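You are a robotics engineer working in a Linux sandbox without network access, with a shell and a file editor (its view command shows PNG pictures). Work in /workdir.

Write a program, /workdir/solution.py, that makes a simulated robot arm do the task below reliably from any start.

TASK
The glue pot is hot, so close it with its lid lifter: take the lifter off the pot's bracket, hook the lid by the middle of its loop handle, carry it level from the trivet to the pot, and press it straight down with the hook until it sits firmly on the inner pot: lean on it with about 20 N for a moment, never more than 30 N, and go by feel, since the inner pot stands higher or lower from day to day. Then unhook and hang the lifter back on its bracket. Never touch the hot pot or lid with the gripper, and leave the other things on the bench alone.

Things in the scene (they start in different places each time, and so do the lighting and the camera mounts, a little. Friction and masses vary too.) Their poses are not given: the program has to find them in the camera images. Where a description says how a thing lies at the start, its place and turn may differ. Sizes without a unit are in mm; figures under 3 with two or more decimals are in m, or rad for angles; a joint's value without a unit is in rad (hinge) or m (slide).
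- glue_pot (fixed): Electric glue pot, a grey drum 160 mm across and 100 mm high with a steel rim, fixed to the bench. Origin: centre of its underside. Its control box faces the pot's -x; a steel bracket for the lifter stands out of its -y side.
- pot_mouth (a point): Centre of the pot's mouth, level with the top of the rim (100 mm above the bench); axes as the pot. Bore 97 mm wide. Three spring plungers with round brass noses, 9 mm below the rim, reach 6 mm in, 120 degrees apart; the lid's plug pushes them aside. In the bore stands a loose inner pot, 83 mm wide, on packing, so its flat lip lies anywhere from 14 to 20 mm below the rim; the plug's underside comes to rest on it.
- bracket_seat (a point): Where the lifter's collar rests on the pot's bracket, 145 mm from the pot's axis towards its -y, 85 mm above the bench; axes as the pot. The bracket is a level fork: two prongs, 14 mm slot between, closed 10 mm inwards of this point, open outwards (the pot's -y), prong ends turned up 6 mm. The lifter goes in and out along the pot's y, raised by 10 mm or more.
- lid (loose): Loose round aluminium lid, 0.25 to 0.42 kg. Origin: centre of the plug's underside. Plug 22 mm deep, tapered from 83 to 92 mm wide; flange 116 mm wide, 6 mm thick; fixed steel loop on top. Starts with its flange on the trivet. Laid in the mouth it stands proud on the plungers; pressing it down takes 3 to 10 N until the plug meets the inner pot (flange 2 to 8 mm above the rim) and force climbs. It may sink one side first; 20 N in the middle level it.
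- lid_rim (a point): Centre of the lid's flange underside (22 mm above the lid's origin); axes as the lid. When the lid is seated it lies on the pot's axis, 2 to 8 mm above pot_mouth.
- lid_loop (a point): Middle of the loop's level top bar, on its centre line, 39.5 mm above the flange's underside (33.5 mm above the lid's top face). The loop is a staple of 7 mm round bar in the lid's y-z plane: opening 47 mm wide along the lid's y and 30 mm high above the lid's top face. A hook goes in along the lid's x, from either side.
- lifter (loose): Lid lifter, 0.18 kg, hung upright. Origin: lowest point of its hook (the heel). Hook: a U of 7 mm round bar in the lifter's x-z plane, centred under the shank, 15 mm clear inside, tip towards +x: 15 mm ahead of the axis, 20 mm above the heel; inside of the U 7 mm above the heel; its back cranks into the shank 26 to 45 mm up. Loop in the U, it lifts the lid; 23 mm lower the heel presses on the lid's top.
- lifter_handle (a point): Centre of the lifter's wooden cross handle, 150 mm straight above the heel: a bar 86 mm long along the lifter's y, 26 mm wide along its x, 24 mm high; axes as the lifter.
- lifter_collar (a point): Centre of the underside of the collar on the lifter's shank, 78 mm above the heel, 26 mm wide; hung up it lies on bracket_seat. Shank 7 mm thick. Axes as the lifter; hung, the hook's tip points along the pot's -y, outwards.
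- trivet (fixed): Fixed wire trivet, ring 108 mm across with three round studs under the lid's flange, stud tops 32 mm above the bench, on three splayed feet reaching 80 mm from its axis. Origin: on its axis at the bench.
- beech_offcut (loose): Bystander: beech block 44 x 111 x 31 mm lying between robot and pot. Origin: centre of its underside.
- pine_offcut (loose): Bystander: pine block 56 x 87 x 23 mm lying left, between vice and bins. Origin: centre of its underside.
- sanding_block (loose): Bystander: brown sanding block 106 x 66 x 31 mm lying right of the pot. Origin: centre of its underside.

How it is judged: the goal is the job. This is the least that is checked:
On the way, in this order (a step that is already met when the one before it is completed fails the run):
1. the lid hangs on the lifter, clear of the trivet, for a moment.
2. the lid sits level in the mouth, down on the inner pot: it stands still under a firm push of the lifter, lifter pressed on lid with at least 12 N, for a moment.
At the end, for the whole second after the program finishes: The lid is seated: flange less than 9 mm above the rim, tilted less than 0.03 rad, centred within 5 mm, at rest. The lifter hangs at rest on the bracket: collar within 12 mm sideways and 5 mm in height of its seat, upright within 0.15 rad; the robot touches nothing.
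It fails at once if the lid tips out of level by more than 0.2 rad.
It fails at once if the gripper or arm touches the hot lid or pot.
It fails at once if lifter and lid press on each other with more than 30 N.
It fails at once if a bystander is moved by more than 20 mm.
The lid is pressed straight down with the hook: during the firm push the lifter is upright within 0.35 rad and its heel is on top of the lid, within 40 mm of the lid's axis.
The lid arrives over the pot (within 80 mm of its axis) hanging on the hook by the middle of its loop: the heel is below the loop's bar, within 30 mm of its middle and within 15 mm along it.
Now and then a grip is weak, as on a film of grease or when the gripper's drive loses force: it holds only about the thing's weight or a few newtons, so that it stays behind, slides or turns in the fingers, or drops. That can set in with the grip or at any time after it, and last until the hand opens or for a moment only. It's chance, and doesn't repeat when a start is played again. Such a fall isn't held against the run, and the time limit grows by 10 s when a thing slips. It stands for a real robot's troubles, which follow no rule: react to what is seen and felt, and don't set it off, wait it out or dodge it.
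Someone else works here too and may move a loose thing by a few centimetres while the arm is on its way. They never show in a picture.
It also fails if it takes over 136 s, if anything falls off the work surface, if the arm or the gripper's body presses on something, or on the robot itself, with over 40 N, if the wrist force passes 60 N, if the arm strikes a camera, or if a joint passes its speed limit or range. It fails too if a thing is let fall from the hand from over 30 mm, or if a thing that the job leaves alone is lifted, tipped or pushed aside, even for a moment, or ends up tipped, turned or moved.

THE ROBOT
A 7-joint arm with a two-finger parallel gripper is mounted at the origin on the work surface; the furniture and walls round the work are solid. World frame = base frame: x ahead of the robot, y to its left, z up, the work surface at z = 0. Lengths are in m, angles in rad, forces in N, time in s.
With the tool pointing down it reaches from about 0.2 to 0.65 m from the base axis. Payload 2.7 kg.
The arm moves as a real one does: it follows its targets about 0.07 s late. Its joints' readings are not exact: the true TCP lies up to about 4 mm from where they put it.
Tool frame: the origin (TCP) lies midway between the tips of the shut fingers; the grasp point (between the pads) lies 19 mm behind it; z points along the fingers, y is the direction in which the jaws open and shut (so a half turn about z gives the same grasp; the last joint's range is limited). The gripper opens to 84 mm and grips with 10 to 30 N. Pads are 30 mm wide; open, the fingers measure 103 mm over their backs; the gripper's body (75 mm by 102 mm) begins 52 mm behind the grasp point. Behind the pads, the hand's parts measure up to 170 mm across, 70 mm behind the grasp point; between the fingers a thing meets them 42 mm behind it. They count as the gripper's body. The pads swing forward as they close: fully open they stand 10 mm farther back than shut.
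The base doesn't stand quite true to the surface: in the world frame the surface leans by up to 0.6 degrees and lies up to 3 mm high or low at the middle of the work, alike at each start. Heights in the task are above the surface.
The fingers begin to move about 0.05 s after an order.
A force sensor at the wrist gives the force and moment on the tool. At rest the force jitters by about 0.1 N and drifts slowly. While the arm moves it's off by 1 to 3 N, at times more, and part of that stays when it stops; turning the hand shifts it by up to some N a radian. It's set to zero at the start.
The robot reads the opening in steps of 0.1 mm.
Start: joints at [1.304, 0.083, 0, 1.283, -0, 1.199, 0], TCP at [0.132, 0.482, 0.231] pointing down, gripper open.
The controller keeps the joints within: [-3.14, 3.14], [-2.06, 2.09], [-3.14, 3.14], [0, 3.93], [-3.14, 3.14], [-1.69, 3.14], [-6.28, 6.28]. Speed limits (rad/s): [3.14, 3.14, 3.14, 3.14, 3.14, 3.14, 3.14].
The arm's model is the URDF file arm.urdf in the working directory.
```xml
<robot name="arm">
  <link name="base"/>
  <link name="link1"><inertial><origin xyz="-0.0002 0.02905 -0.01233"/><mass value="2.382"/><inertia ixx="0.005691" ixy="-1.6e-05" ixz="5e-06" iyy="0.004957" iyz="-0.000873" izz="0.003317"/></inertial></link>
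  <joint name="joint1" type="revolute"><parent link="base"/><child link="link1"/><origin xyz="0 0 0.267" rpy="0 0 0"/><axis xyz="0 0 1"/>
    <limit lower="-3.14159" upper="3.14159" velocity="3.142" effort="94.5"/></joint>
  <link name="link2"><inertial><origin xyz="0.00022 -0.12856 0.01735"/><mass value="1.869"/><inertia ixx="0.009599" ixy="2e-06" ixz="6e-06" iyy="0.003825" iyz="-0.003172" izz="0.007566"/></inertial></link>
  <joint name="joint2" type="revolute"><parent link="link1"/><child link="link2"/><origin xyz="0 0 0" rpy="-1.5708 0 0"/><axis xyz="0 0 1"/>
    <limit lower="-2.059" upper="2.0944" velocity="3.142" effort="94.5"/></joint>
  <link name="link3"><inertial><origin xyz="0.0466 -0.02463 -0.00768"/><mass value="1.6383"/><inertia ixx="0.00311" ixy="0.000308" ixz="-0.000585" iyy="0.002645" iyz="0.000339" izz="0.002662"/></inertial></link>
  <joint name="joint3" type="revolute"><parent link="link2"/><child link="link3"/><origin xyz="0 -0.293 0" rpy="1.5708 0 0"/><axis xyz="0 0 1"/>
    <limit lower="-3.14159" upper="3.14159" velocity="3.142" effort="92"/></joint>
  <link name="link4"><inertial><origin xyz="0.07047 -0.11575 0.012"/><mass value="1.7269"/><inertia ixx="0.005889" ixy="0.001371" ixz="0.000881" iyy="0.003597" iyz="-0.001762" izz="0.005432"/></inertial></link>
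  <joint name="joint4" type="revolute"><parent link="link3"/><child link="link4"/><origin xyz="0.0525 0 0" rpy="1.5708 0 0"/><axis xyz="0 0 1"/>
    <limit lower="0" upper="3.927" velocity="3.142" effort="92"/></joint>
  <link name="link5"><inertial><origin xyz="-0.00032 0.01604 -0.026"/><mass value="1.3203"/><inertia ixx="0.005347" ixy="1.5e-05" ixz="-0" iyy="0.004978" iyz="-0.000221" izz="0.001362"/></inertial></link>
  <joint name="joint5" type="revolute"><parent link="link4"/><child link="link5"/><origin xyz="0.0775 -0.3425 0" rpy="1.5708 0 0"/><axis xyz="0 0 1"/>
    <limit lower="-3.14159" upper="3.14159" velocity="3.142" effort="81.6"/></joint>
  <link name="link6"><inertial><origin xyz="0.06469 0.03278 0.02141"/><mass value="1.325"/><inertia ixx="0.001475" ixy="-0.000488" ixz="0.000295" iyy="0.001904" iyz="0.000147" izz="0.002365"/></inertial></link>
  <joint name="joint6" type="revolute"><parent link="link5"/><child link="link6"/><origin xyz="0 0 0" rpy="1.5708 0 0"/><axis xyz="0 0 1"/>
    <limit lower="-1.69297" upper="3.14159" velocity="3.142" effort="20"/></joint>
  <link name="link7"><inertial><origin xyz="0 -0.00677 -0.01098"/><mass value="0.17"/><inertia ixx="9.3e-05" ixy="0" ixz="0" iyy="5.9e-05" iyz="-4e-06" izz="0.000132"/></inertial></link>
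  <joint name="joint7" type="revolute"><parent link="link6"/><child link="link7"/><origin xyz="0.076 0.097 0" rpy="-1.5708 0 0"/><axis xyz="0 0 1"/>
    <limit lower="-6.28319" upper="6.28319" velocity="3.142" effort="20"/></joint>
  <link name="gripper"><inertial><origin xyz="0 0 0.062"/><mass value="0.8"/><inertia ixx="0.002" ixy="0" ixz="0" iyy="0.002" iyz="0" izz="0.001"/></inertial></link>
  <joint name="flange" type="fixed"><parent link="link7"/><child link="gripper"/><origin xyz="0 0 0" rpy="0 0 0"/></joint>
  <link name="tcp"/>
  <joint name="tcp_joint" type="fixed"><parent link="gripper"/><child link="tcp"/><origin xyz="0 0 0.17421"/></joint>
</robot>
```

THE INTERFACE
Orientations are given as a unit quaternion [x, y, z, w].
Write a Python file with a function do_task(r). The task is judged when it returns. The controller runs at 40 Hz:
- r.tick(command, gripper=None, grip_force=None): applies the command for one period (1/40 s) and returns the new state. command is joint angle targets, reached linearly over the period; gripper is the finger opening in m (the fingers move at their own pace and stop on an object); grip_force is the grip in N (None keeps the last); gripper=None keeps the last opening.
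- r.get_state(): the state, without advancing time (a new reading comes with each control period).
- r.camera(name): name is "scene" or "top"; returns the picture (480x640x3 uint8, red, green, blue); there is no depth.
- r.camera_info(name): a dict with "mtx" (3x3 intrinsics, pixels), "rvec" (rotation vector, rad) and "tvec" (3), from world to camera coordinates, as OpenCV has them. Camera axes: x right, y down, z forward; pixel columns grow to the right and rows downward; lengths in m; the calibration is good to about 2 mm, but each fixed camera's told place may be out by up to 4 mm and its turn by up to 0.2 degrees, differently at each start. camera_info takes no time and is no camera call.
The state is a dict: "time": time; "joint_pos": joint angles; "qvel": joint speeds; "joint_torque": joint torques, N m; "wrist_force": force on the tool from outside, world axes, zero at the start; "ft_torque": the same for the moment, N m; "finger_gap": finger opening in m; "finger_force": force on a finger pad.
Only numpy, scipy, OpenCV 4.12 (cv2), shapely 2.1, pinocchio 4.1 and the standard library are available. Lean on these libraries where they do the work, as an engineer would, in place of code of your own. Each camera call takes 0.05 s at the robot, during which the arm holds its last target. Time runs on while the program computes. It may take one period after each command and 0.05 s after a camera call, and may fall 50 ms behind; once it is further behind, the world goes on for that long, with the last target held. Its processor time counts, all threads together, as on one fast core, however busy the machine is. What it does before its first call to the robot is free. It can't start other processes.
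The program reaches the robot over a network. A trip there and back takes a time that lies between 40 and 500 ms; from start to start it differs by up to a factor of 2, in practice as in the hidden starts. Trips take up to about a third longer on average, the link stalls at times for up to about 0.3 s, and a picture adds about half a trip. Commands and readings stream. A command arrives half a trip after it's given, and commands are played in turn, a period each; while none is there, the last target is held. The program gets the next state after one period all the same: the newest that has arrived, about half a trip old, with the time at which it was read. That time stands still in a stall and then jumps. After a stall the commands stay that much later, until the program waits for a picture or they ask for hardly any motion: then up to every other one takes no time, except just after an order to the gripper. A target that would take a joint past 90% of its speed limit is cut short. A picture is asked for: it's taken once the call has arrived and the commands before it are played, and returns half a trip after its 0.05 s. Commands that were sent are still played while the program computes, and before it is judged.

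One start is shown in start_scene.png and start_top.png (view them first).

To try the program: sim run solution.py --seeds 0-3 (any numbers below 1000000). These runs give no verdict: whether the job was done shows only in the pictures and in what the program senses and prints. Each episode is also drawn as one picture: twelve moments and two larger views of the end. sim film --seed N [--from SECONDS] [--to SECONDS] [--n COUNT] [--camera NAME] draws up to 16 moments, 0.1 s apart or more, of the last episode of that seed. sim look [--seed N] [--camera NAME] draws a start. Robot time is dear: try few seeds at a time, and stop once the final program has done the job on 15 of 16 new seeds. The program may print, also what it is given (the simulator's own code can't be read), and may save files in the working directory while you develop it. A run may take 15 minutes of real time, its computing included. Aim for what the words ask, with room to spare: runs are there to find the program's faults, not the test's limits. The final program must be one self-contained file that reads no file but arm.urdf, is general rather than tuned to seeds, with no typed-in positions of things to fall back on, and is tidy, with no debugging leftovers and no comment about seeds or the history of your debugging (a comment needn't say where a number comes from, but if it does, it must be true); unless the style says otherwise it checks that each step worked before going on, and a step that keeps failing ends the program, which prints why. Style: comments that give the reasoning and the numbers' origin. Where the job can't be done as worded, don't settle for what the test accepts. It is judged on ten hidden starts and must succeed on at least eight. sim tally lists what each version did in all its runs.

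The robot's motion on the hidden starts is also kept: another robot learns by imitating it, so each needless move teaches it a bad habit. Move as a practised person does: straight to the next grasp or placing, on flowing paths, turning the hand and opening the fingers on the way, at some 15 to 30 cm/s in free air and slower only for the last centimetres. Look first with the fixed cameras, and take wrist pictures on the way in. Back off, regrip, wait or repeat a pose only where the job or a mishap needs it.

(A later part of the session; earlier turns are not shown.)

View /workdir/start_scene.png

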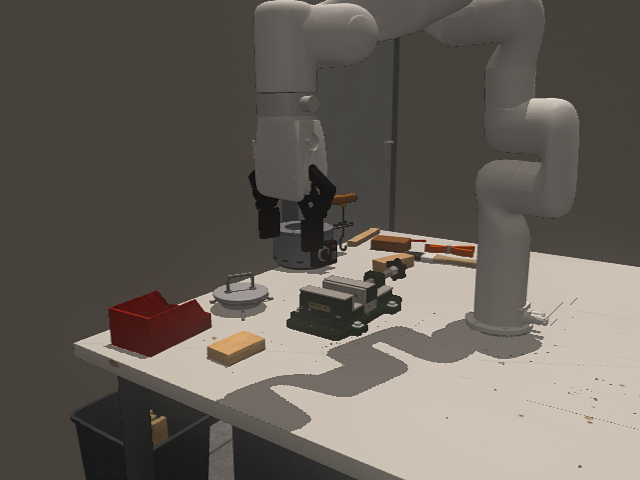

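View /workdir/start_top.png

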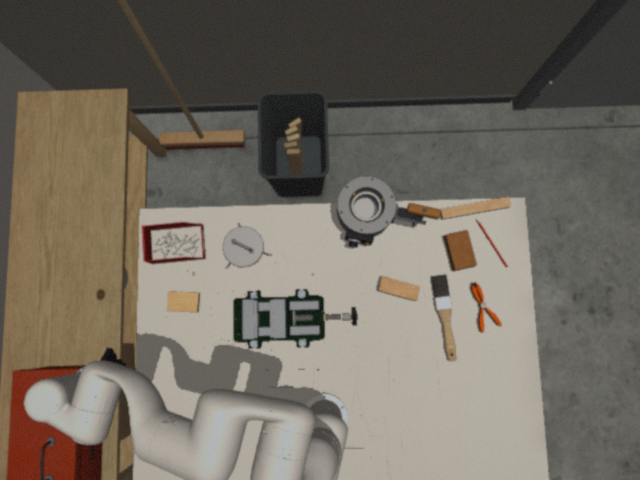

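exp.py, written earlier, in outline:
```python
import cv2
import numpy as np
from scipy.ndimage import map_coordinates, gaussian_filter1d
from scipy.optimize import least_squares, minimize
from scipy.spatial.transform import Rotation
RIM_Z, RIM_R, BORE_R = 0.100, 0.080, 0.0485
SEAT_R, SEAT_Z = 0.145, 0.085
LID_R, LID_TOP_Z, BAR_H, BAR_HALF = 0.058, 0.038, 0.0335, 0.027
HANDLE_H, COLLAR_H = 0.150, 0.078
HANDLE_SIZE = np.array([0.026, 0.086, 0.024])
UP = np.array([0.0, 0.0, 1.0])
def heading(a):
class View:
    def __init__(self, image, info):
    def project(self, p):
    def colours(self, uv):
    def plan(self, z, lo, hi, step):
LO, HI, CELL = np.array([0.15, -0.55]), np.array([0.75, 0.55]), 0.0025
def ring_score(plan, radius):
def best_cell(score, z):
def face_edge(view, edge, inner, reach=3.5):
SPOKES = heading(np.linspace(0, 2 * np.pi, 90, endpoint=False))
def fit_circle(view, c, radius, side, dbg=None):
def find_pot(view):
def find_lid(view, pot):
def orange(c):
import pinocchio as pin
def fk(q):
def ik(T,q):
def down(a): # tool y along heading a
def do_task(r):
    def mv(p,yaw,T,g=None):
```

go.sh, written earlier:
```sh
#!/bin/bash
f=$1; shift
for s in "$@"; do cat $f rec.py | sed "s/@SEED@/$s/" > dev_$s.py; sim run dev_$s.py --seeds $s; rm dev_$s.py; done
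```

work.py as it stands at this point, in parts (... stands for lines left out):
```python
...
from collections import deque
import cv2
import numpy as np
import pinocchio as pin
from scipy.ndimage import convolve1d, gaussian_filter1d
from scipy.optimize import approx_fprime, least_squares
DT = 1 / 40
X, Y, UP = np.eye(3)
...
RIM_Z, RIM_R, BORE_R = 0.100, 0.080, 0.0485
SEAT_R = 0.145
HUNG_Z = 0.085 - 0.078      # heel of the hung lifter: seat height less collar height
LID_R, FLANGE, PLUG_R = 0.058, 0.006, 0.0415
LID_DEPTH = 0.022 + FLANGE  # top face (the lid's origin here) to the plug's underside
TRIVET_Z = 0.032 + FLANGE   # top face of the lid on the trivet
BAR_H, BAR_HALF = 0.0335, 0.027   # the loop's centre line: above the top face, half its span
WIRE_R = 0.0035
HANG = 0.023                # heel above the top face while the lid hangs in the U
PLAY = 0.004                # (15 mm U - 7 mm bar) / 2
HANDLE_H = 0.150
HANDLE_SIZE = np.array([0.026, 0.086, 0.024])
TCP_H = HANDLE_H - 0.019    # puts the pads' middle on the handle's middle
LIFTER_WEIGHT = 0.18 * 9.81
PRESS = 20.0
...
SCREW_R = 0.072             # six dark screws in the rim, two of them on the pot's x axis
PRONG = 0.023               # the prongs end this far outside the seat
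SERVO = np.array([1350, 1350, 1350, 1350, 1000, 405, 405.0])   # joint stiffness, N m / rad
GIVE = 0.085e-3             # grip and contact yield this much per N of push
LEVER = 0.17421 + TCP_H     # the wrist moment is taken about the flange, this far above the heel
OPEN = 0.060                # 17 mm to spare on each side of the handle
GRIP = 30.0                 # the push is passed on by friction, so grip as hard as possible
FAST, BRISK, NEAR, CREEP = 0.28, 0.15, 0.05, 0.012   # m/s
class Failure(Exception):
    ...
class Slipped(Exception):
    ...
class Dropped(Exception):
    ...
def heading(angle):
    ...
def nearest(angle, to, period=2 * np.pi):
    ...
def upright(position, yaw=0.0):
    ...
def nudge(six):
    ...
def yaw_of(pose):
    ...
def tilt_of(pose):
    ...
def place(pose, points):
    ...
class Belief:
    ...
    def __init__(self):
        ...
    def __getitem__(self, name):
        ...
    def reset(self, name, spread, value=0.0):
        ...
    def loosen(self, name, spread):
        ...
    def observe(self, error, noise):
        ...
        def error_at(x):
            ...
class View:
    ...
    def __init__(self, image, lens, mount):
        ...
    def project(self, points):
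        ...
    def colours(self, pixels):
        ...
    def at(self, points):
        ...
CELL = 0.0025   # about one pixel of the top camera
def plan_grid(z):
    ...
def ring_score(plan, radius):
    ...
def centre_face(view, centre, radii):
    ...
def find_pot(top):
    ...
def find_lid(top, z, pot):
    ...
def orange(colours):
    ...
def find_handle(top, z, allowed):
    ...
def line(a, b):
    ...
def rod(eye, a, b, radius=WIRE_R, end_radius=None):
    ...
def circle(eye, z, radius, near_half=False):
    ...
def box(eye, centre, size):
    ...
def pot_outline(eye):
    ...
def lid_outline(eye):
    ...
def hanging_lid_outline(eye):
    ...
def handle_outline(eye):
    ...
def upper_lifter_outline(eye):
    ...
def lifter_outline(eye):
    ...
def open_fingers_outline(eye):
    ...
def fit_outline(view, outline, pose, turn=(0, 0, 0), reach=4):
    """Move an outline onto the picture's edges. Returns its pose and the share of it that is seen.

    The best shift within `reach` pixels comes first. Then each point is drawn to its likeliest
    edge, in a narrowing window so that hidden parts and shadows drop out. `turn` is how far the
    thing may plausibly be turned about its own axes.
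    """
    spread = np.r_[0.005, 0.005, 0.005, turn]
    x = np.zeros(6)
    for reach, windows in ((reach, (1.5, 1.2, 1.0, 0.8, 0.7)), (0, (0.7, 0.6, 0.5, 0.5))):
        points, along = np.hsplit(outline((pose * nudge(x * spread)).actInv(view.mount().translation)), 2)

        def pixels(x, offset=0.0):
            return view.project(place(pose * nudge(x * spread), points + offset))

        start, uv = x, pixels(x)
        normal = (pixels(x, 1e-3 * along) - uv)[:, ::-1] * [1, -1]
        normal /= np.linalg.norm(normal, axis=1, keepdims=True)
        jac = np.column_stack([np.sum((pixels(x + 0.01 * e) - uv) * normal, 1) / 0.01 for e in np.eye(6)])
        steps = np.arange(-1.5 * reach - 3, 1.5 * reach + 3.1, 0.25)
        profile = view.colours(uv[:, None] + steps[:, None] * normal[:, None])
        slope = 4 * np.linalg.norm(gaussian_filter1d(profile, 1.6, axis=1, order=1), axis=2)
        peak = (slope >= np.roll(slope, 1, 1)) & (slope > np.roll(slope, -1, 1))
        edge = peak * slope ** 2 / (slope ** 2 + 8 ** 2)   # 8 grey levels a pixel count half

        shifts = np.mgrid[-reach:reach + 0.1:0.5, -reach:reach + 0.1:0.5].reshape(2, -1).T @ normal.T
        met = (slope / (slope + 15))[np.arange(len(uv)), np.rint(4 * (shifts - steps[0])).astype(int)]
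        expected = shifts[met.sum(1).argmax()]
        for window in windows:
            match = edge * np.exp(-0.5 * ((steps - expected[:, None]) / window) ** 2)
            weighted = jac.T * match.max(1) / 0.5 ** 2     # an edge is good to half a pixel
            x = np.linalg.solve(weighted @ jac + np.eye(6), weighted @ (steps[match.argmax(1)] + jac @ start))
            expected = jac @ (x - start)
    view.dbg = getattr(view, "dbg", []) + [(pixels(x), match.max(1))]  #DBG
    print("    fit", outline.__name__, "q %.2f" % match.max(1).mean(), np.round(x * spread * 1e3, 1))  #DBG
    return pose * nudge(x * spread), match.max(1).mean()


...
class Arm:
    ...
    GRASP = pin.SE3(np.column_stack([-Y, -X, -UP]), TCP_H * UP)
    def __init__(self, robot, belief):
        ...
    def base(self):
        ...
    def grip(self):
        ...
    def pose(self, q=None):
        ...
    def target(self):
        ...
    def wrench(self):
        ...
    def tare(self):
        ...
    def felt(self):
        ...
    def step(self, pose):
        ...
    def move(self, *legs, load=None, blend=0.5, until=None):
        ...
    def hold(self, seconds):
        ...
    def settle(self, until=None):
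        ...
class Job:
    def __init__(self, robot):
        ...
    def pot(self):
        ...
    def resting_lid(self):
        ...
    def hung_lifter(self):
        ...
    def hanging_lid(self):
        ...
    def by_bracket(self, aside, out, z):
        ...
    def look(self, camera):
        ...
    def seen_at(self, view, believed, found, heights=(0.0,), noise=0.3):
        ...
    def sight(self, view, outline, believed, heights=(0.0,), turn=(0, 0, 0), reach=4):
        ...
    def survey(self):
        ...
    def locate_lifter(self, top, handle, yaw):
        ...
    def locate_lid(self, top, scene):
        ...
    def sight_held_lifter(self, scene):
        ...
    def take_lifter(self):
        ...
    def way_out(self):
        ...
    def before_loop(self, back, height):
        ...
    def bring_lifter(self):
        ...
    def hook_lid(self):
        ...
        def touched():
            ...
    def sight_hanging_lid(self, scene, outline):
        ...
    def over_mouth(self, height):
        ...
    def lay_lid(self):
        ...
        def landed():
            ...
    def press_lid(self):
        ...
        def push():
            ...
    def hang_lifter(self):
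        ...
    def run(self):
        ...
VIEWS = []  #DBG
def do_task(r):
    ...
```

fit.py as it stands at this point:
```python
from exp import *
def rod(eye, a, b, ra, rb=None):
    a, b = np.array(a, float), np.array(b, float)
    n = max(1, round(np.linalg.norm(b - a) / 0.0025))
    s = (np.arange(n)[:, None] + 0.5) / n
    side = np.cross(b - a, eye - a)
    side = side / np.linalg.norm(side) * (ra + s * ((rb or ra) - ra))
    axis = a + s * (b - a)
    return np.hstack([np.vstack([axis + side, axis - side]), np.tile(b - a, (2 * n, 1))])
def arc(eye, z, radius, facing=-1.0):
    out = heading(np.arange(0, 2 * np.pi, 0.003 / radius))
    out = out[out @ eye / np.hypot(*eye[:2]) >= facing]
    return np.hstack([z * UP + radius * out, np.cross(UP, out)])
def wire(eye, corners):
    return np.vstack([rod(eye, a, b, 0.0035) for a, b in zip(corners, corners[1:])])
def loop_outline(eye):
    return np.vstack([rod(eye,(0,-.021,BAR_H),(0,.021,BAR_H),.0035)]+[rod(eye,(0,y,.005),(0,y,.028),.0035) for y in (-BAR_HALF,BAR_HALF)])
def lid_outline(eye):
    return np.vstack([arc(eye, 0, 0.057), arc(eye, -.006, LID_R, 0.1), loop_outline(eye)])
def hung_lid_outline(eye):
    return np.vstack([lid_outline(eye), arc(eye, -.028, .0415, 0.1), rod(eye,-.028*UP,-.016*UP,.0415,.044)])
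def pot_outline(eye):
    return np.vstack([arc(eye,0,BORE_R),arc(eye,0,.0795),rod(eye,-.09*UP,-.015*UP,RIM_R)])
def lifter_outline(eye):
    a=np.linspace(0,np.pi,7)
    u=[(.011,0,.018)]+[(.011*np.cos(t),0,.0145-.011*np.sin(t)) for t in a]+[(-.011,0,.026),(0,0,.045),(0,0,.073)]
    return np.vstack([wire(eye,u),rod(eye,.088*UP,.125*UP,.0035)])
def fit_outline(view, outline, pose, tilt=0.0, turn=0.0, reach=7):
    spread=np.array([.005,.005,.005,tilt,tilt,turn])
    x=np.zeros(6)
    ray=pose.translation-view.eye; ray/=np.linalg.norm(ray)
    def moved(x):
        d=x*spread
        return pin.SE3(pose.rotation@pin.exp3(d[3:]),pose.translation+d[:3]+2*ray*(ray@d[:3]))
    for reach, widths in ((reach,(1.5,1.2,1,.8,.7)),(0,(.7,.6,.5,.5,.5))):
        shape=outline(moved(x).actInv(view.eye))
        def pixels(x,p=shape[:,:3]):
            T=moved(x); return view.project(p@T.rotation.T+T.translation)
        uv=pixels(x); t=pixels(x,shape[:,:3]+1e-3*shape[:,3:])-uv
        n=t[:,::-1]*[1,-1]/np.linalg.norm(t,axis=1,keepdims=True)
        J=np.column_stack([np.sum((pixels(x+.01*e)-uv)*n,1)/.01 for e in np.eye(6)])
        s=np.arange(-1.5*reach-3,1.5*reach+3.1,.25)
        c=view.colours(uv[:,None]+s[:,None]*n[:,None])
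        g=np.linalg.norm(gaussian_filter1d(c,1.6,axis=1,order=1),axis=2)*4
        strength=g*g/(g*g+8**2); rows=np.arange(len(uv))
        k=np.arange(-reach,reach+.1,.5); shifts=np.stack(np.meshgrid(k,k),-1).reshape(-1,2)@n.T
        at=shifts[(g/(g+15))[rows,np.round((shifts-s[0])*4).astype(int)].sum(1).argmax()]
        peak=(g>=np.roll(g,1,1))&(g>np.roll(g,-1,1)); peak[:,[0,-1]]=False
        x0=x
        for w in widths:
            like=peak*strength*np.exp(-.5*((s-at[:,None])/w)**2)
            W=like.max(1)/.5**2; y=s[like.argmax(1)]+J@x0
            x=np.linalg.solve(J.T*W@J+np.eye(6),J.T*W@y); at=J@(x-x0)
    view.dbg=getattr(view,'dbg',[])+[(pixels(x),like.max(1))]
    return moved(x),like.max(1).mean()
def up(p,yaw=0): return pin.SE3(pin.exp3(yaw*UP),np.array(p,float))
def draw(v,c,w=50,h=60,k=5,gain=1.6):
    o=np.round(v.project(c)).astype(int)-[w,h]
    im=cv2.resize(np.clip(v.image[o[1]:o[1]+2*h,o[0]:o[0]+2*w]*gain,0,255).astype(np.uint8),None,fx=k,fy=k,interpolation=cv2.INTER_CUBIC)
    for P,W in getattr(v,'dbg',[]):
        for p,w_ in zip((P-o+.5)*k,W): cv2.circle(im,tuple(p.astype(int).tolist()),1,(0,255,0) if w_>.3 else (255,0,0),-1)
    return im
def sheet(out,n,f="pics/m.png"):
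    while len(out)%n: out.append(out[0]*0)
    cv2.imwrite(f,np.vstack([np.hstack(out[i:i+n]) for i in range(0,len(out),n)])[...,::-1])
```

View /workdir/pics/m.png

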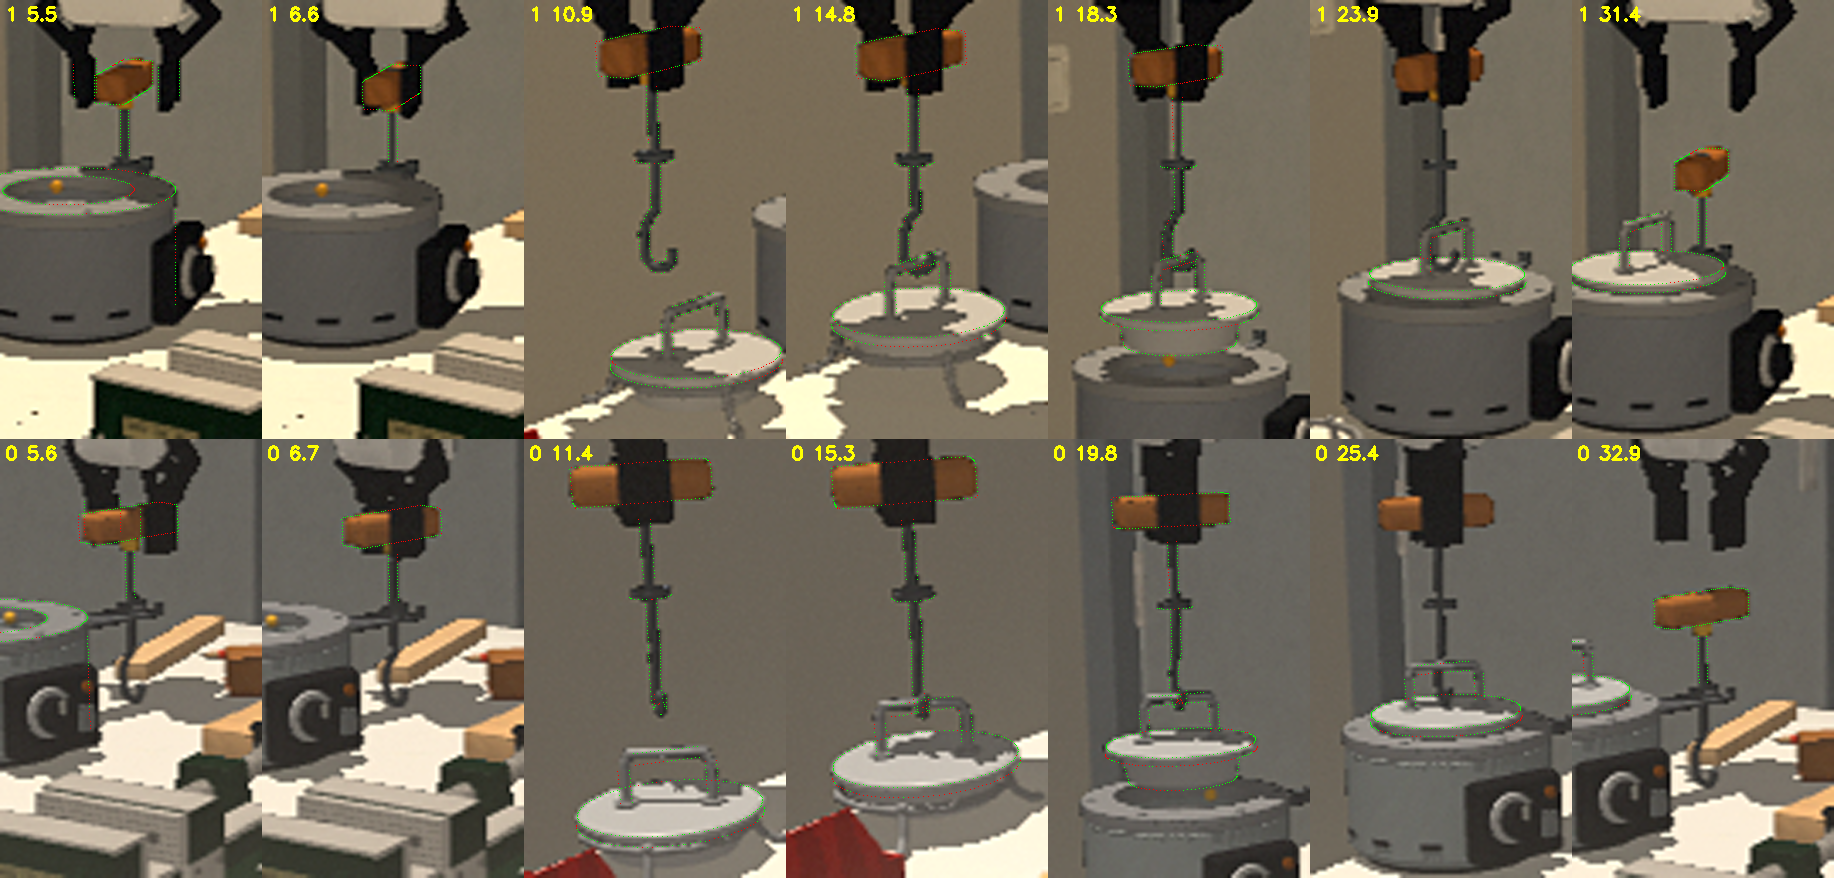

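```bash
cd /workdir; cat > tr.py <<'E'
import sys,pickle
from exp import *
np.set_printoptions(precision=3,suppress=True,linewidth=170)
log=pickle.load(open(f"data/run_{sys.argv[1]}.pkl","rb"))[0]
a,b,k=map(float,sys.argv[2:5])
for c,g,s in log[::int(k)]:
    if a<s['time']<b: print("%.2f"%s['time'],(fk(c).act(.131*UP)*1e3).round(1),(fk(s['joint_pos']).act(.131*UP)*1e3).round(1),s['wrist_force'].round(1),s['ft_torque'],round(s['finger_gap']*1e3,1),round(s['finger_force'],1))
E
python3 tr.py 1 20 25.5 5; for s in 2 3 4 5 6 7; do ./go.sh work.py $s > data/out_$s.txt; grep -v -E "obs|fit|look|drawn|1 run|printed" data/out_$s.txt; done
```

```text
20.05 [536.8 -46.3 136.8] [535.3 -46.1 138.3] [-0.1  0.2 -5.8] [ 0.031 -0.009 -0.005] 25.4 30.0
20.18 [536.8 -46.3 135.3] [535.4 -46.1 136.9] [ 0.1  0.6 -4.9] [ 0.079  0.007 -0.005] 25.4 30.1
20.30 [536.8 -46.3 134.1] [535.8 -46.1 135.9] [ 0.3  0.2 -3.3] [ 0.05  -0.048  0.004] 25.4 30.4
20.43 [537.3 -46.3 133.6] [536.3 -46.2 135.2] [ 0.7  0.7 -2.3] [ 0.01   0.006 -0.   ] 25.4 30.6
20.55 [539.3 -46.3 131.2] [536.4 -46.2 133.9] [ 0.3  0.1 -1.5] [ 0.021  0.001 -0.013] 25.4 30.6
20.68 [541.5 -46.2 128.3] [536.4 -46.2 133.2] [ 0.1 -0.1 -1.2] [ 0.023  0.002 -0.005] 25.4 30.6
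20.80 [542.1 -46.2 124.5] [537.8 -46.2 132.1] [-0.  -0.3 -1.6] [ 0.017  0.005 -0.007] 25.4 30.6
20.93 [541.7 -46.2 120.2] [540.2 -46.2 129.1] [ 0.3 -0.2 -1.9] [ 0.021 -0.006  0.002] 25.4 30.6
21.05 [541.4 -46.2 116.1] [541.6 -46.2 125.9] [ 0.4  0.1 -1.6] [ 0.011 -0.007 -0.006] 25.4 30.7
21.18 [541.2 -46.2 114.1] [541.5 -46.2 121.5] [ 0.1  0.4 -2.8] [ 0.02   0.003 -0.011] 25.4 30.7
21.31 [541.2 -46.2 114.2] [541.1 -46.2 117.2] [ 0.1  0.3 -1.9] [ 0.023 -0.009 -0.001] 25.4 30.7
21.43 [540.8 -46.2 114.7] [540.7 -46.2 113.9] [ 0.5  0.2 -1.7] [ 0.019 -0.012 -0.002] 25.4 30.7
21.55 [540.5 -46.2 112.8] [540.6 -46.1 113.1] [ 0.2  0.5 -1.6] [ 0.026 -0.011  0.008] 25.4 30.7
21.68 [540.2 -46.1 112.9] [540.4 -46.1 114. ] [ 0.4  0.2 -1.2] [ 0.024  0.008 -0.005] 25.4 30.7
21.81 [539.8 -46.1 112.4] [540.4 -46.1 113.2] [ 0.3  0.5 -1.1] [ 0.022 -0.005 -0.007] 25.4 30.7
21.93 [539.5 -46.1 110.4] [539.9 -46.1 112.1] [ 0.3  0.4 -1.4] [ 0.03  -0.036  0.007] 25.4 30.8
22.05 [539.1 -46.  110.1] [539.6 -46.1 112.4] [ 0.3  0.1 -1.6] [ 0.01  -0.001 -0.005] 25.4 30.7
22.18 [538.8 -46.  108.9] [539.6 -46.1 111.3] [0.2 0.5 0.5] [-0.015 -0.004 -0.002] 25.4 31.1
22.30 [538.4 -46.  107.4] [539.6 -46.1 110.4] [1.  0.1 0.6] [-0.032 -0.156  0.001] 25.4 31.0
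22.43 [538.1 -46.  106.6] [539.5 -46.1 110. ] [0.9 0.  1.7] [-0.046 -0.141  0.004] 25.4 31.2
22.55 [537.8 -45.9 105.1] [538.9 -46.1 108.4] [ 0.3  0.2 -1.6] [ 0.02  -0.013 -0.003] 25.4 30.7
22.68 [537.4 -45.9 103.5] [538.9 -46.1 107.9] [-0.1  0.2  3.9] [-0.078  0.1   -0.   ] 25.4 31.6
22.81 [537.1 -45.9 102.7] [539.  -46.1 107.5] [-0.7  0.5  7.4] [-0.068  0.306 -0.002] 25.4 32.2
22.93 [536.7 -45.9 101.4] [539.1 -46.2 106.4] [-0.2  0.4  7.3] [-0.147  0.239  0.001] 25.4 32.1
23.05 [536.3 -45.8 100.1] [539.  -46.3 105.9] [-1.1  0.5 10. ] [-0.121  0.37  -0.011] 25.4 32.7
23.18 [536.  -45.8  99.5] [539.2 -46.2 105.8] [-1.6  0.5 13.4] [-0.088  0.592 -0.018] 25.4 33.3
23.31 [535.7 -45.8  99. ] [539.4 -46.2 105.6] [-3.4  0.8 19.4] [-0.038  1.092 -0.043] 25.4 34.3
23.43 [535.7 -45.8  98.9] [539.4 -46.2 105.5] [-3.4  0.9 19.8] [-0.056  1.09  -0.049] 25.4 34.3
23.97 [535.7 -45.8  98.9] [539.5 -46.1 105.5] [-3.4  1.  21. ] [-0.071  1.139 -0.034] 25.4 34.6
24.09 [536.4 -45.9 100. ] [539.5 -46.1 105.5] [-3.6  1.  21.1] [-0.067  1.164 -0.051] 25.4 34.6
24.22 [537.8 -46.  102.3] [539.5 -46.1 105.5] [-3.5  0.9 20.8] [-0.074  1.117 -0.036] 25.4 34.6
24.34 [539.3 -46.1 104.8] [539.5 -46.2 105.6] [-3.2  0.5 18.6] [-0.073  1.067 -0.028] 25.4 34.2
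24.48 [540.7 -46.2 107.1] [539.5 -46.2 105.9] [-2.1  0.4 10.5] [-0.09   0.729 -0.025] 25.4 32.8
24.59 [541.2 -46.3 108. ] [539.7 -46.3 106.2] [-1.   0.1  3.8] [-0.103  0.331 -0.016] 25.4 31.6
24.72 [541.3 -46.3 108. ] [540.2 -46.3 106.7] [ 0.2  0.6 -1.2] [ 0.006  0.036 -0.003] 25.4 30.7
24.84 [541.3 -46.2 108.3] [540.7 -46.2 107.4] [ 0.1  0.4 -1.7] [ 0.018 -0.006 -0.008] 25.4 30.6
24.97 [541.4 -46.2 109.9] [540.8 -46.2 107.5] [ 0.4  0.1 -1.8] [ 0.018 -0.006 -0.006] 25.4 30.6
25.09 [543.3 -46.1 112. ] [540.8 -46.2 107.4] [ 0.6  0.2 -1.6] [ 0.01  -0.006 -0.009] 25.4 30.6
25.22 [548.  -45.9 113. ] [540.7 -46.2 108.2] [ 0.4  0.4 -1.6] [0.028 0.002 0.006] 25.4 30.6
25.35 [554.1 -45.6 113. ] [541.6 -46.1 110.4] [-0.1  0.4 -1.9] [ 0.011  0.014 -0.006] 25.4 30.6
25.48 [560.2 -45.3 113.6] [545.2 -46.  112.2] [ 0.2  0.1 -1.6] [0.01  0.015 0.006] 25.4 30.6
seed 2: ran (34.31 s, 0.22 s of it while the program computed)
  peaks (forces smoothed over 0.04 s; joint_speed as a share of its limit): {'wrist_N': 21.52, 'joint_speed': 0.34}
          handle score 0.14
      lifter in pot frame [  -1.1 -147.3  -93. ] [  5.8 182.1]
      held in pot frame [   0.9 -147.1  -92.8] [-0.  -1.3  0.3 -0.1  0.1  0. ]
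      touch 13.4667 [ 0.5   0.24 -0.38]
      hang [-1.   5.5 41. ]
      hang [-2.4  7.6 18.4]
      landed 21.7 [ -0.24057172   0.12465488 -12.95359895] [-0.14  0.03  1.77]
      pressed 22.8 gap 3.8
      hung [-0.32  0.22  5.96] 3.0399620971833503
    {'base': [1.2, 2.2, -1.6], 'joints': [1.5, 2.4, 1.4, -1.9, 3.1, -0.8, 0.0], 'grip': [-0.2, 2.2, 4.1, -8.7, 1.8, 0.1]}
seed 3: ran (36.66 s, 0.27 s of it while the program computed)
  peaks (forces smoothed over 0.04 s; joint_speed as a share of its limit): {'wrist_N': 22.73, 'joint_speed': 0.29}
          handle score 0.13
      lifter in pot frame [   0.  -144.7  -93. ] [  3.4 178.2]
      held in pot frame [   0.  -145.3  -92.8] [-0.  -0.2  0.1  0.2  0.  -0. ]
      touch 14.4417 [0.51 0.36 0.1 ]
      hang [-1.  -9.3 85. ]
      hang [ -1.    4.8 120.2]
      landed 22.5833 [ -0.141263     0.06875899 -11.28213574] [-0.38 -0.03  1.73]
      pressed 24.2 gap 4.2
      hung [-0.33  0.2   7.72] 3.52545232033503
    {'base': [0.6, 7.6, -2.3], 'joints': [0.9, 2.9, 0.8, -0.1, 1.3, -0.4, -0.1], 'grip': [-0.0, 1.6, 1.7, -0.9, 1.3, 0.2]}
seed 4: ran (36.15 s, 0.23 s of it while the program computed)
  peaks (forces smoothed over 0.04 s; joint_speed as a share of its limit): {'wrist_N': 19.1, 'joint_speed': 0.28}
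          handle score 0.16
      lifter in pot frame [  -1.1 -143.9  -93. ] [-16.8 179.2]
      held in pot frame [  -3.5 -144.9  -92.8] [ 0.   2.8 -0.5  1.6 -0.1 -0. ]
      touch 14.5833 [ 0.47 -0.1   0.52]
      hang [ 0.3  0.6 45. ]
      hang [ -0.4 -19.9  20.3]
      landed 22.825 [ -0.13133681  -0.04840514 -10.52606425] [-0.36 -0.08  1.53]
      pressed 20.3 gap 5.2
      hung [-0.38  0.1   4.96] 2.939382824478219
    {'base': [1.7, 7.1, -2.1], 'joints': [1.0, 0.4, 1.3, -2.9, 1.8, 1.6, -0.0], 'grip': [-0.0, 4.3, -0.5, -14.8, 3.4, 0.0]}
seed 5: ran (36.48 s, 0.3 s of it while the program computed)
  peaks (forces smoothed over 0.04 s; joint_speed as a share of its limit): {'wrist_N': 20.05, 'joint_speed': 0.28}
          handle score 0.16
      lifter in pot frame [  -0.3 -143.8  -93. ] [ -8.8 179.3]
      held in pot frame [  -1.9 -144.5  -92.9] [ 0.   1.8 -0.3  0.8 -0.1 -0. ]
      touch 14.6083 [0.46 0.02 0.06]
      hang [  0.2 -12.8  -7. ]
      hang [ -0.2 -11.2  14.7]
      landed 22.8917 [-2.91105358e-01 -2.53185910e-03 -1.12966904e+01] [-0.05  0.1   1.37]
      pressed 21.4 gap 9.2
      hung [-0.46  0.16  5.41] 2.650088383280309
    {'base': [2.1, 10.6, -0.2], 'joints': [1.7, -0.4, 1.8, -0.5, 0.7, -0.1, 0.0], 'grip': [0.0, 3.6, -0.5, -6.8, 3.9, -0.0]}
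seed 6: ran (36.73 s, 0.29 s of it while the program computed)
  peaks (forces smoothed over 0.04 s; joint_speed as a share of its limit): {'wrist_N': 20.49, 'joint_speed': 0.3}
          handle score 0.12
      lifter in pot frame [  -0.3 -144.6  -93. ] [ -5.  180.5]
      held in pot frame [  -0.4 -145.1  -92.9] [-0.  -0.1 -0.   0.1  0.  -0. ]
      touch 14.4167 [0.27 0.37 0.14]
      hang [  0.5  -8.2 -26.3]
      hang [ -0.6  -8.7 -52. ]
      landed 23.2917 [ -0.07663046   0.1413853  -11.64273418] [-0.01  0.14  1.36]
      pressed 22.5 gap 4.4
      hung [-0.16  0.13  5.99] 3.0618879730152013
    {'base': [-0.1, 8.3, -2.1], 'joints': [1.7, 1.2, 1.4, -1.5, 1.3, -0.1, 0.1], 'grip': [-0.1, 2.0, 1.5, -0.6, 1.4, -0.1]}
seed 7: ran (34.74 s, 0.23 s of it while the program computed)
  peaks (forces smoothed over 0.04 s; joint_speed as a share of its limit): {'wrist_N': 21.28, 'joint_speed': 0.31}
          handle score 0.15
      lifter in pot frame [  -1.  -144.8  -93. ] [-10.2 179.7]
      held in pot frame [  -2.6 -145.4  -92.9] [ 0.   1.7 -0.3  0.7 -0.1 -0. ]
      touch 13.9 [ 0.3   0.35 -0.23]
      hang [-0.3 -1.  13.3]
      hang [-1.5 -4.7 -0.6]
      landed 21.8417 [ -0.17639274   0.19931784 -11.40104362] [0.05 0.14 1.79]
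      pressed 23.1 gap 3.8
      hung [-0.19  0.06  6.59] 4.027727624896794
    {'base': [1.9, 7.4, -4.3], 'joints': [1.3, -0.2, 1.7, -0.8, 2.9, -0.4, 0.0], 'grip': [0.0, 2.6, -0.2, -1.3, 4.4, 0.0]}
```

```bash
cd /workdir; python3 - <<'E'
import re
s=open('work.py').read()
s=s.replace('''    spread = np.r_[0.005, 0.005, 0.005, turn]
    x = np.zeros(6)
''','''    ray = pose.translation - view.mount().translation
    across = 0.005 * (np.eye(3) - np.outer(ray, ray) / (ray @ ray))   # a picture tells no depth

    def moved(x):
        return pin.SE3(pose.rotation @ pin.exp3(x[3:] * turn), pose.translation + across @ x[:3])

    x = np.zeros(6)
''').replace("(pose * nudge(x * spread)).actInv","moved(x).actInv").replace("pose * nudge(x * spread)","moved(x)").replace("np.round(x * spread * 1e3, 1)","np.round(np.r_[across @ x[:3], x[3:] * turn] * 1e3, 1)")
open('work.py','w').write(s)
E
cat > t5.py <<'E'
import work,pickle
from work import *
work.print=lambda *a,**k:None
np.set_printoptions(precision=2,suppress=True,linewidth=170)
class R:
    def get_state(s): return dict(joint_pos=np.zeros(7),wrist_force=np.zeros(3),ft_torque=np.zeros(3))
J=Job(R()); res={}
def hook(e): o=lifter_outline(e); return o[o[:,2]<.05]
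def collar(e): return np.vstack([circle(e,.078,.013,True),rod(e,.088*UP,.128*UP)])
def loop(e): o=lid_outline(e); return o[o[:,2]>.001]
def parts(v,name,whole,T,ps,turn=(0,0,0),reach=10):
    T=fit_outline(v,whole,T,turn,reach)[0]
    for k,p in ps.items():
        P,q=fit_outline(v,p,T,reach=1); res.setdefault(name+k,[]).append(np.r_[v.project(P.translation)-v.project(T.translation),q])
    return T
for sd in range(8):
    log,pics,_=pickle.load(open(f"data/run_{sd}.pkl","rb"))
    V=[View(p[1],p[2]['mtx'],lambda p=p:nudge(np.r_[p[2]['tvec'],p[2]['rvec']]).inverse()) for p in pics]
    pot=find_pot(V[0])[0]; lid,yaw=find_lid(V[0],.038,pot)
    LP=dict(loop=loop,far=lambda e:circle(-e,0,.057,True),near=lambda e:circle(e,0,.057,True),under=lambda e:circle(e,-.006,.058,True))
    ys=[yaw_of(parts(V[i],"lid ",lid_outline,upright(lid,yaw),LP,(0,0,.15))) for i in (1,2,4)]
    yaws=np.radians(np.arange(180.))
    def pick(P): return yaws[gaussian_filter1d(V[0].at(np.array([place(upright(lid,y),P) for y in yaws])).mean((1,2)),2,mode="wrap").argmin()]
    feet=np.array([(0,s*.027,z) for s in(1,-1) for z in (0.002,)]); posts=np.array([(0,s*.027,z) for s in(1,-1) for z in np.linspace(0,.03,8)])
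    print(sd,np.degrees([nearest(y,yaw,np.pi) for y in [yaw,*ys,pick(feet),pick(posts)]]))
    for i in (2,4): parts(V[i],"pot ",pot_outline,upright(pot),dict(bore=lambda e:circle(e,0,BORE_R),far=lambda e:circle(-e,0,.079,True),near=lambda e:circle(e,0,.079,True)))
    for i in (4,6): T=parts(V[i],"lifter%d "%i,lifter_outline,J.arm.pose(pics[i][3]['joint_pos']),dict(hook=hook,handle=handle_outline,collar=collar))
    H=parts(V[6],"hang ",hanging_lid_outline,T*upright(-HANG*UP),dict(LP,plug=lambda e:circle(e,-LID_DEPTH,PLUG_R,True)),(.05,.05,.1),3); res.setdefault("hangz",[]).append(T.actInv(H.translation)*1e3)
for k,r in res.items(): print(k,np.median(r,0),np.std(r,0))
for sd in range(8):
    log=pickle.load(open(f"data/run_{sd}.pkl","rb"))[0]; f=np.array([l[2]['finger_force'] for l in log]); i=np.where(f>25)[0]; print(f[i[0]:i[-1]].min().round(1),end=" ")
E
python3 t5.py
```

```text
0 [134.   142.46 143.37 142.17 132.   129.  ]
1 [10.   11.77 11.71  9.32  0.    0.  ]
2 [28.   25.58 25.63 24.69 27.   28.  ]
3 [30.   28.84 28.96 34.64 39.   39.  ]
4 [163.   168.16 167.83 164.42 168.   168.  ]
5 [179.   178.11 177.98 177.91 178.   178.  ]
6 [47.   46.61 46.4  45.18 50.   50.  ]
7 [44.   42.99 43.13 43.6  42.   43.  ]
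lid loop [-0.06 -0.17  0.63] [0.61 1.44 0.12]
lid far [ 0.21 -0.29  0.85] [0.42 0.44 0.07]
lid near [-0.05  0.25  0.88] [0.4  0.54 0.09]
lid under [ 0.16 -1.16  0.71] [0.95 1.17 0.14]
pot bore [ 0.03 -0.11  0.88] [0.13 0.06 0.07]
pot far [ 0.07 -0.05  0.86] [0.17 0.09 0.06]
pot near [0.08 0.18 0.91] [0.13 0.1  0.04]
lifter4 hook [-0.11 -0.04  0.78] [0.15 0.24 0.06]
lifter4 handle [0.43 0.   0.59] [0.48 0.15 0.07]
lifter4 collar [ 0.04 -0.25  0.76] [0.21 0.06 0.04]
lifter6 hook [-0.1  -0.64  0.71] [0.52 0.47 0.07]
lifter6 handle [-0.16  0.07  0.56] [0.55 0.22 0.03]
lifter6 collar [-0.03 -0.1   0.78] [0.39 0.24 0.07]
hang loop [-0.02 -0.38  0.64] [0.43 0.99 0.09]
hang far [-0.01  0.09  0.8 ] [0.74 0.39 0.08]
hang near [0.11 0.25 0.8 ] [0.93 0.64 0.13]
hang under [ 0.11 -0.91  0.78] [0.63 0.82 0.08]
hang plug [-0.11  0.16  0.72] [0.74 0.58 0.03]
hangz [ -0.1   -0.42 -23.57] [2.06 0.78 1.33]
30.1 29.9 30.6 29.9 28.8 30.5 29.7 30.1
```

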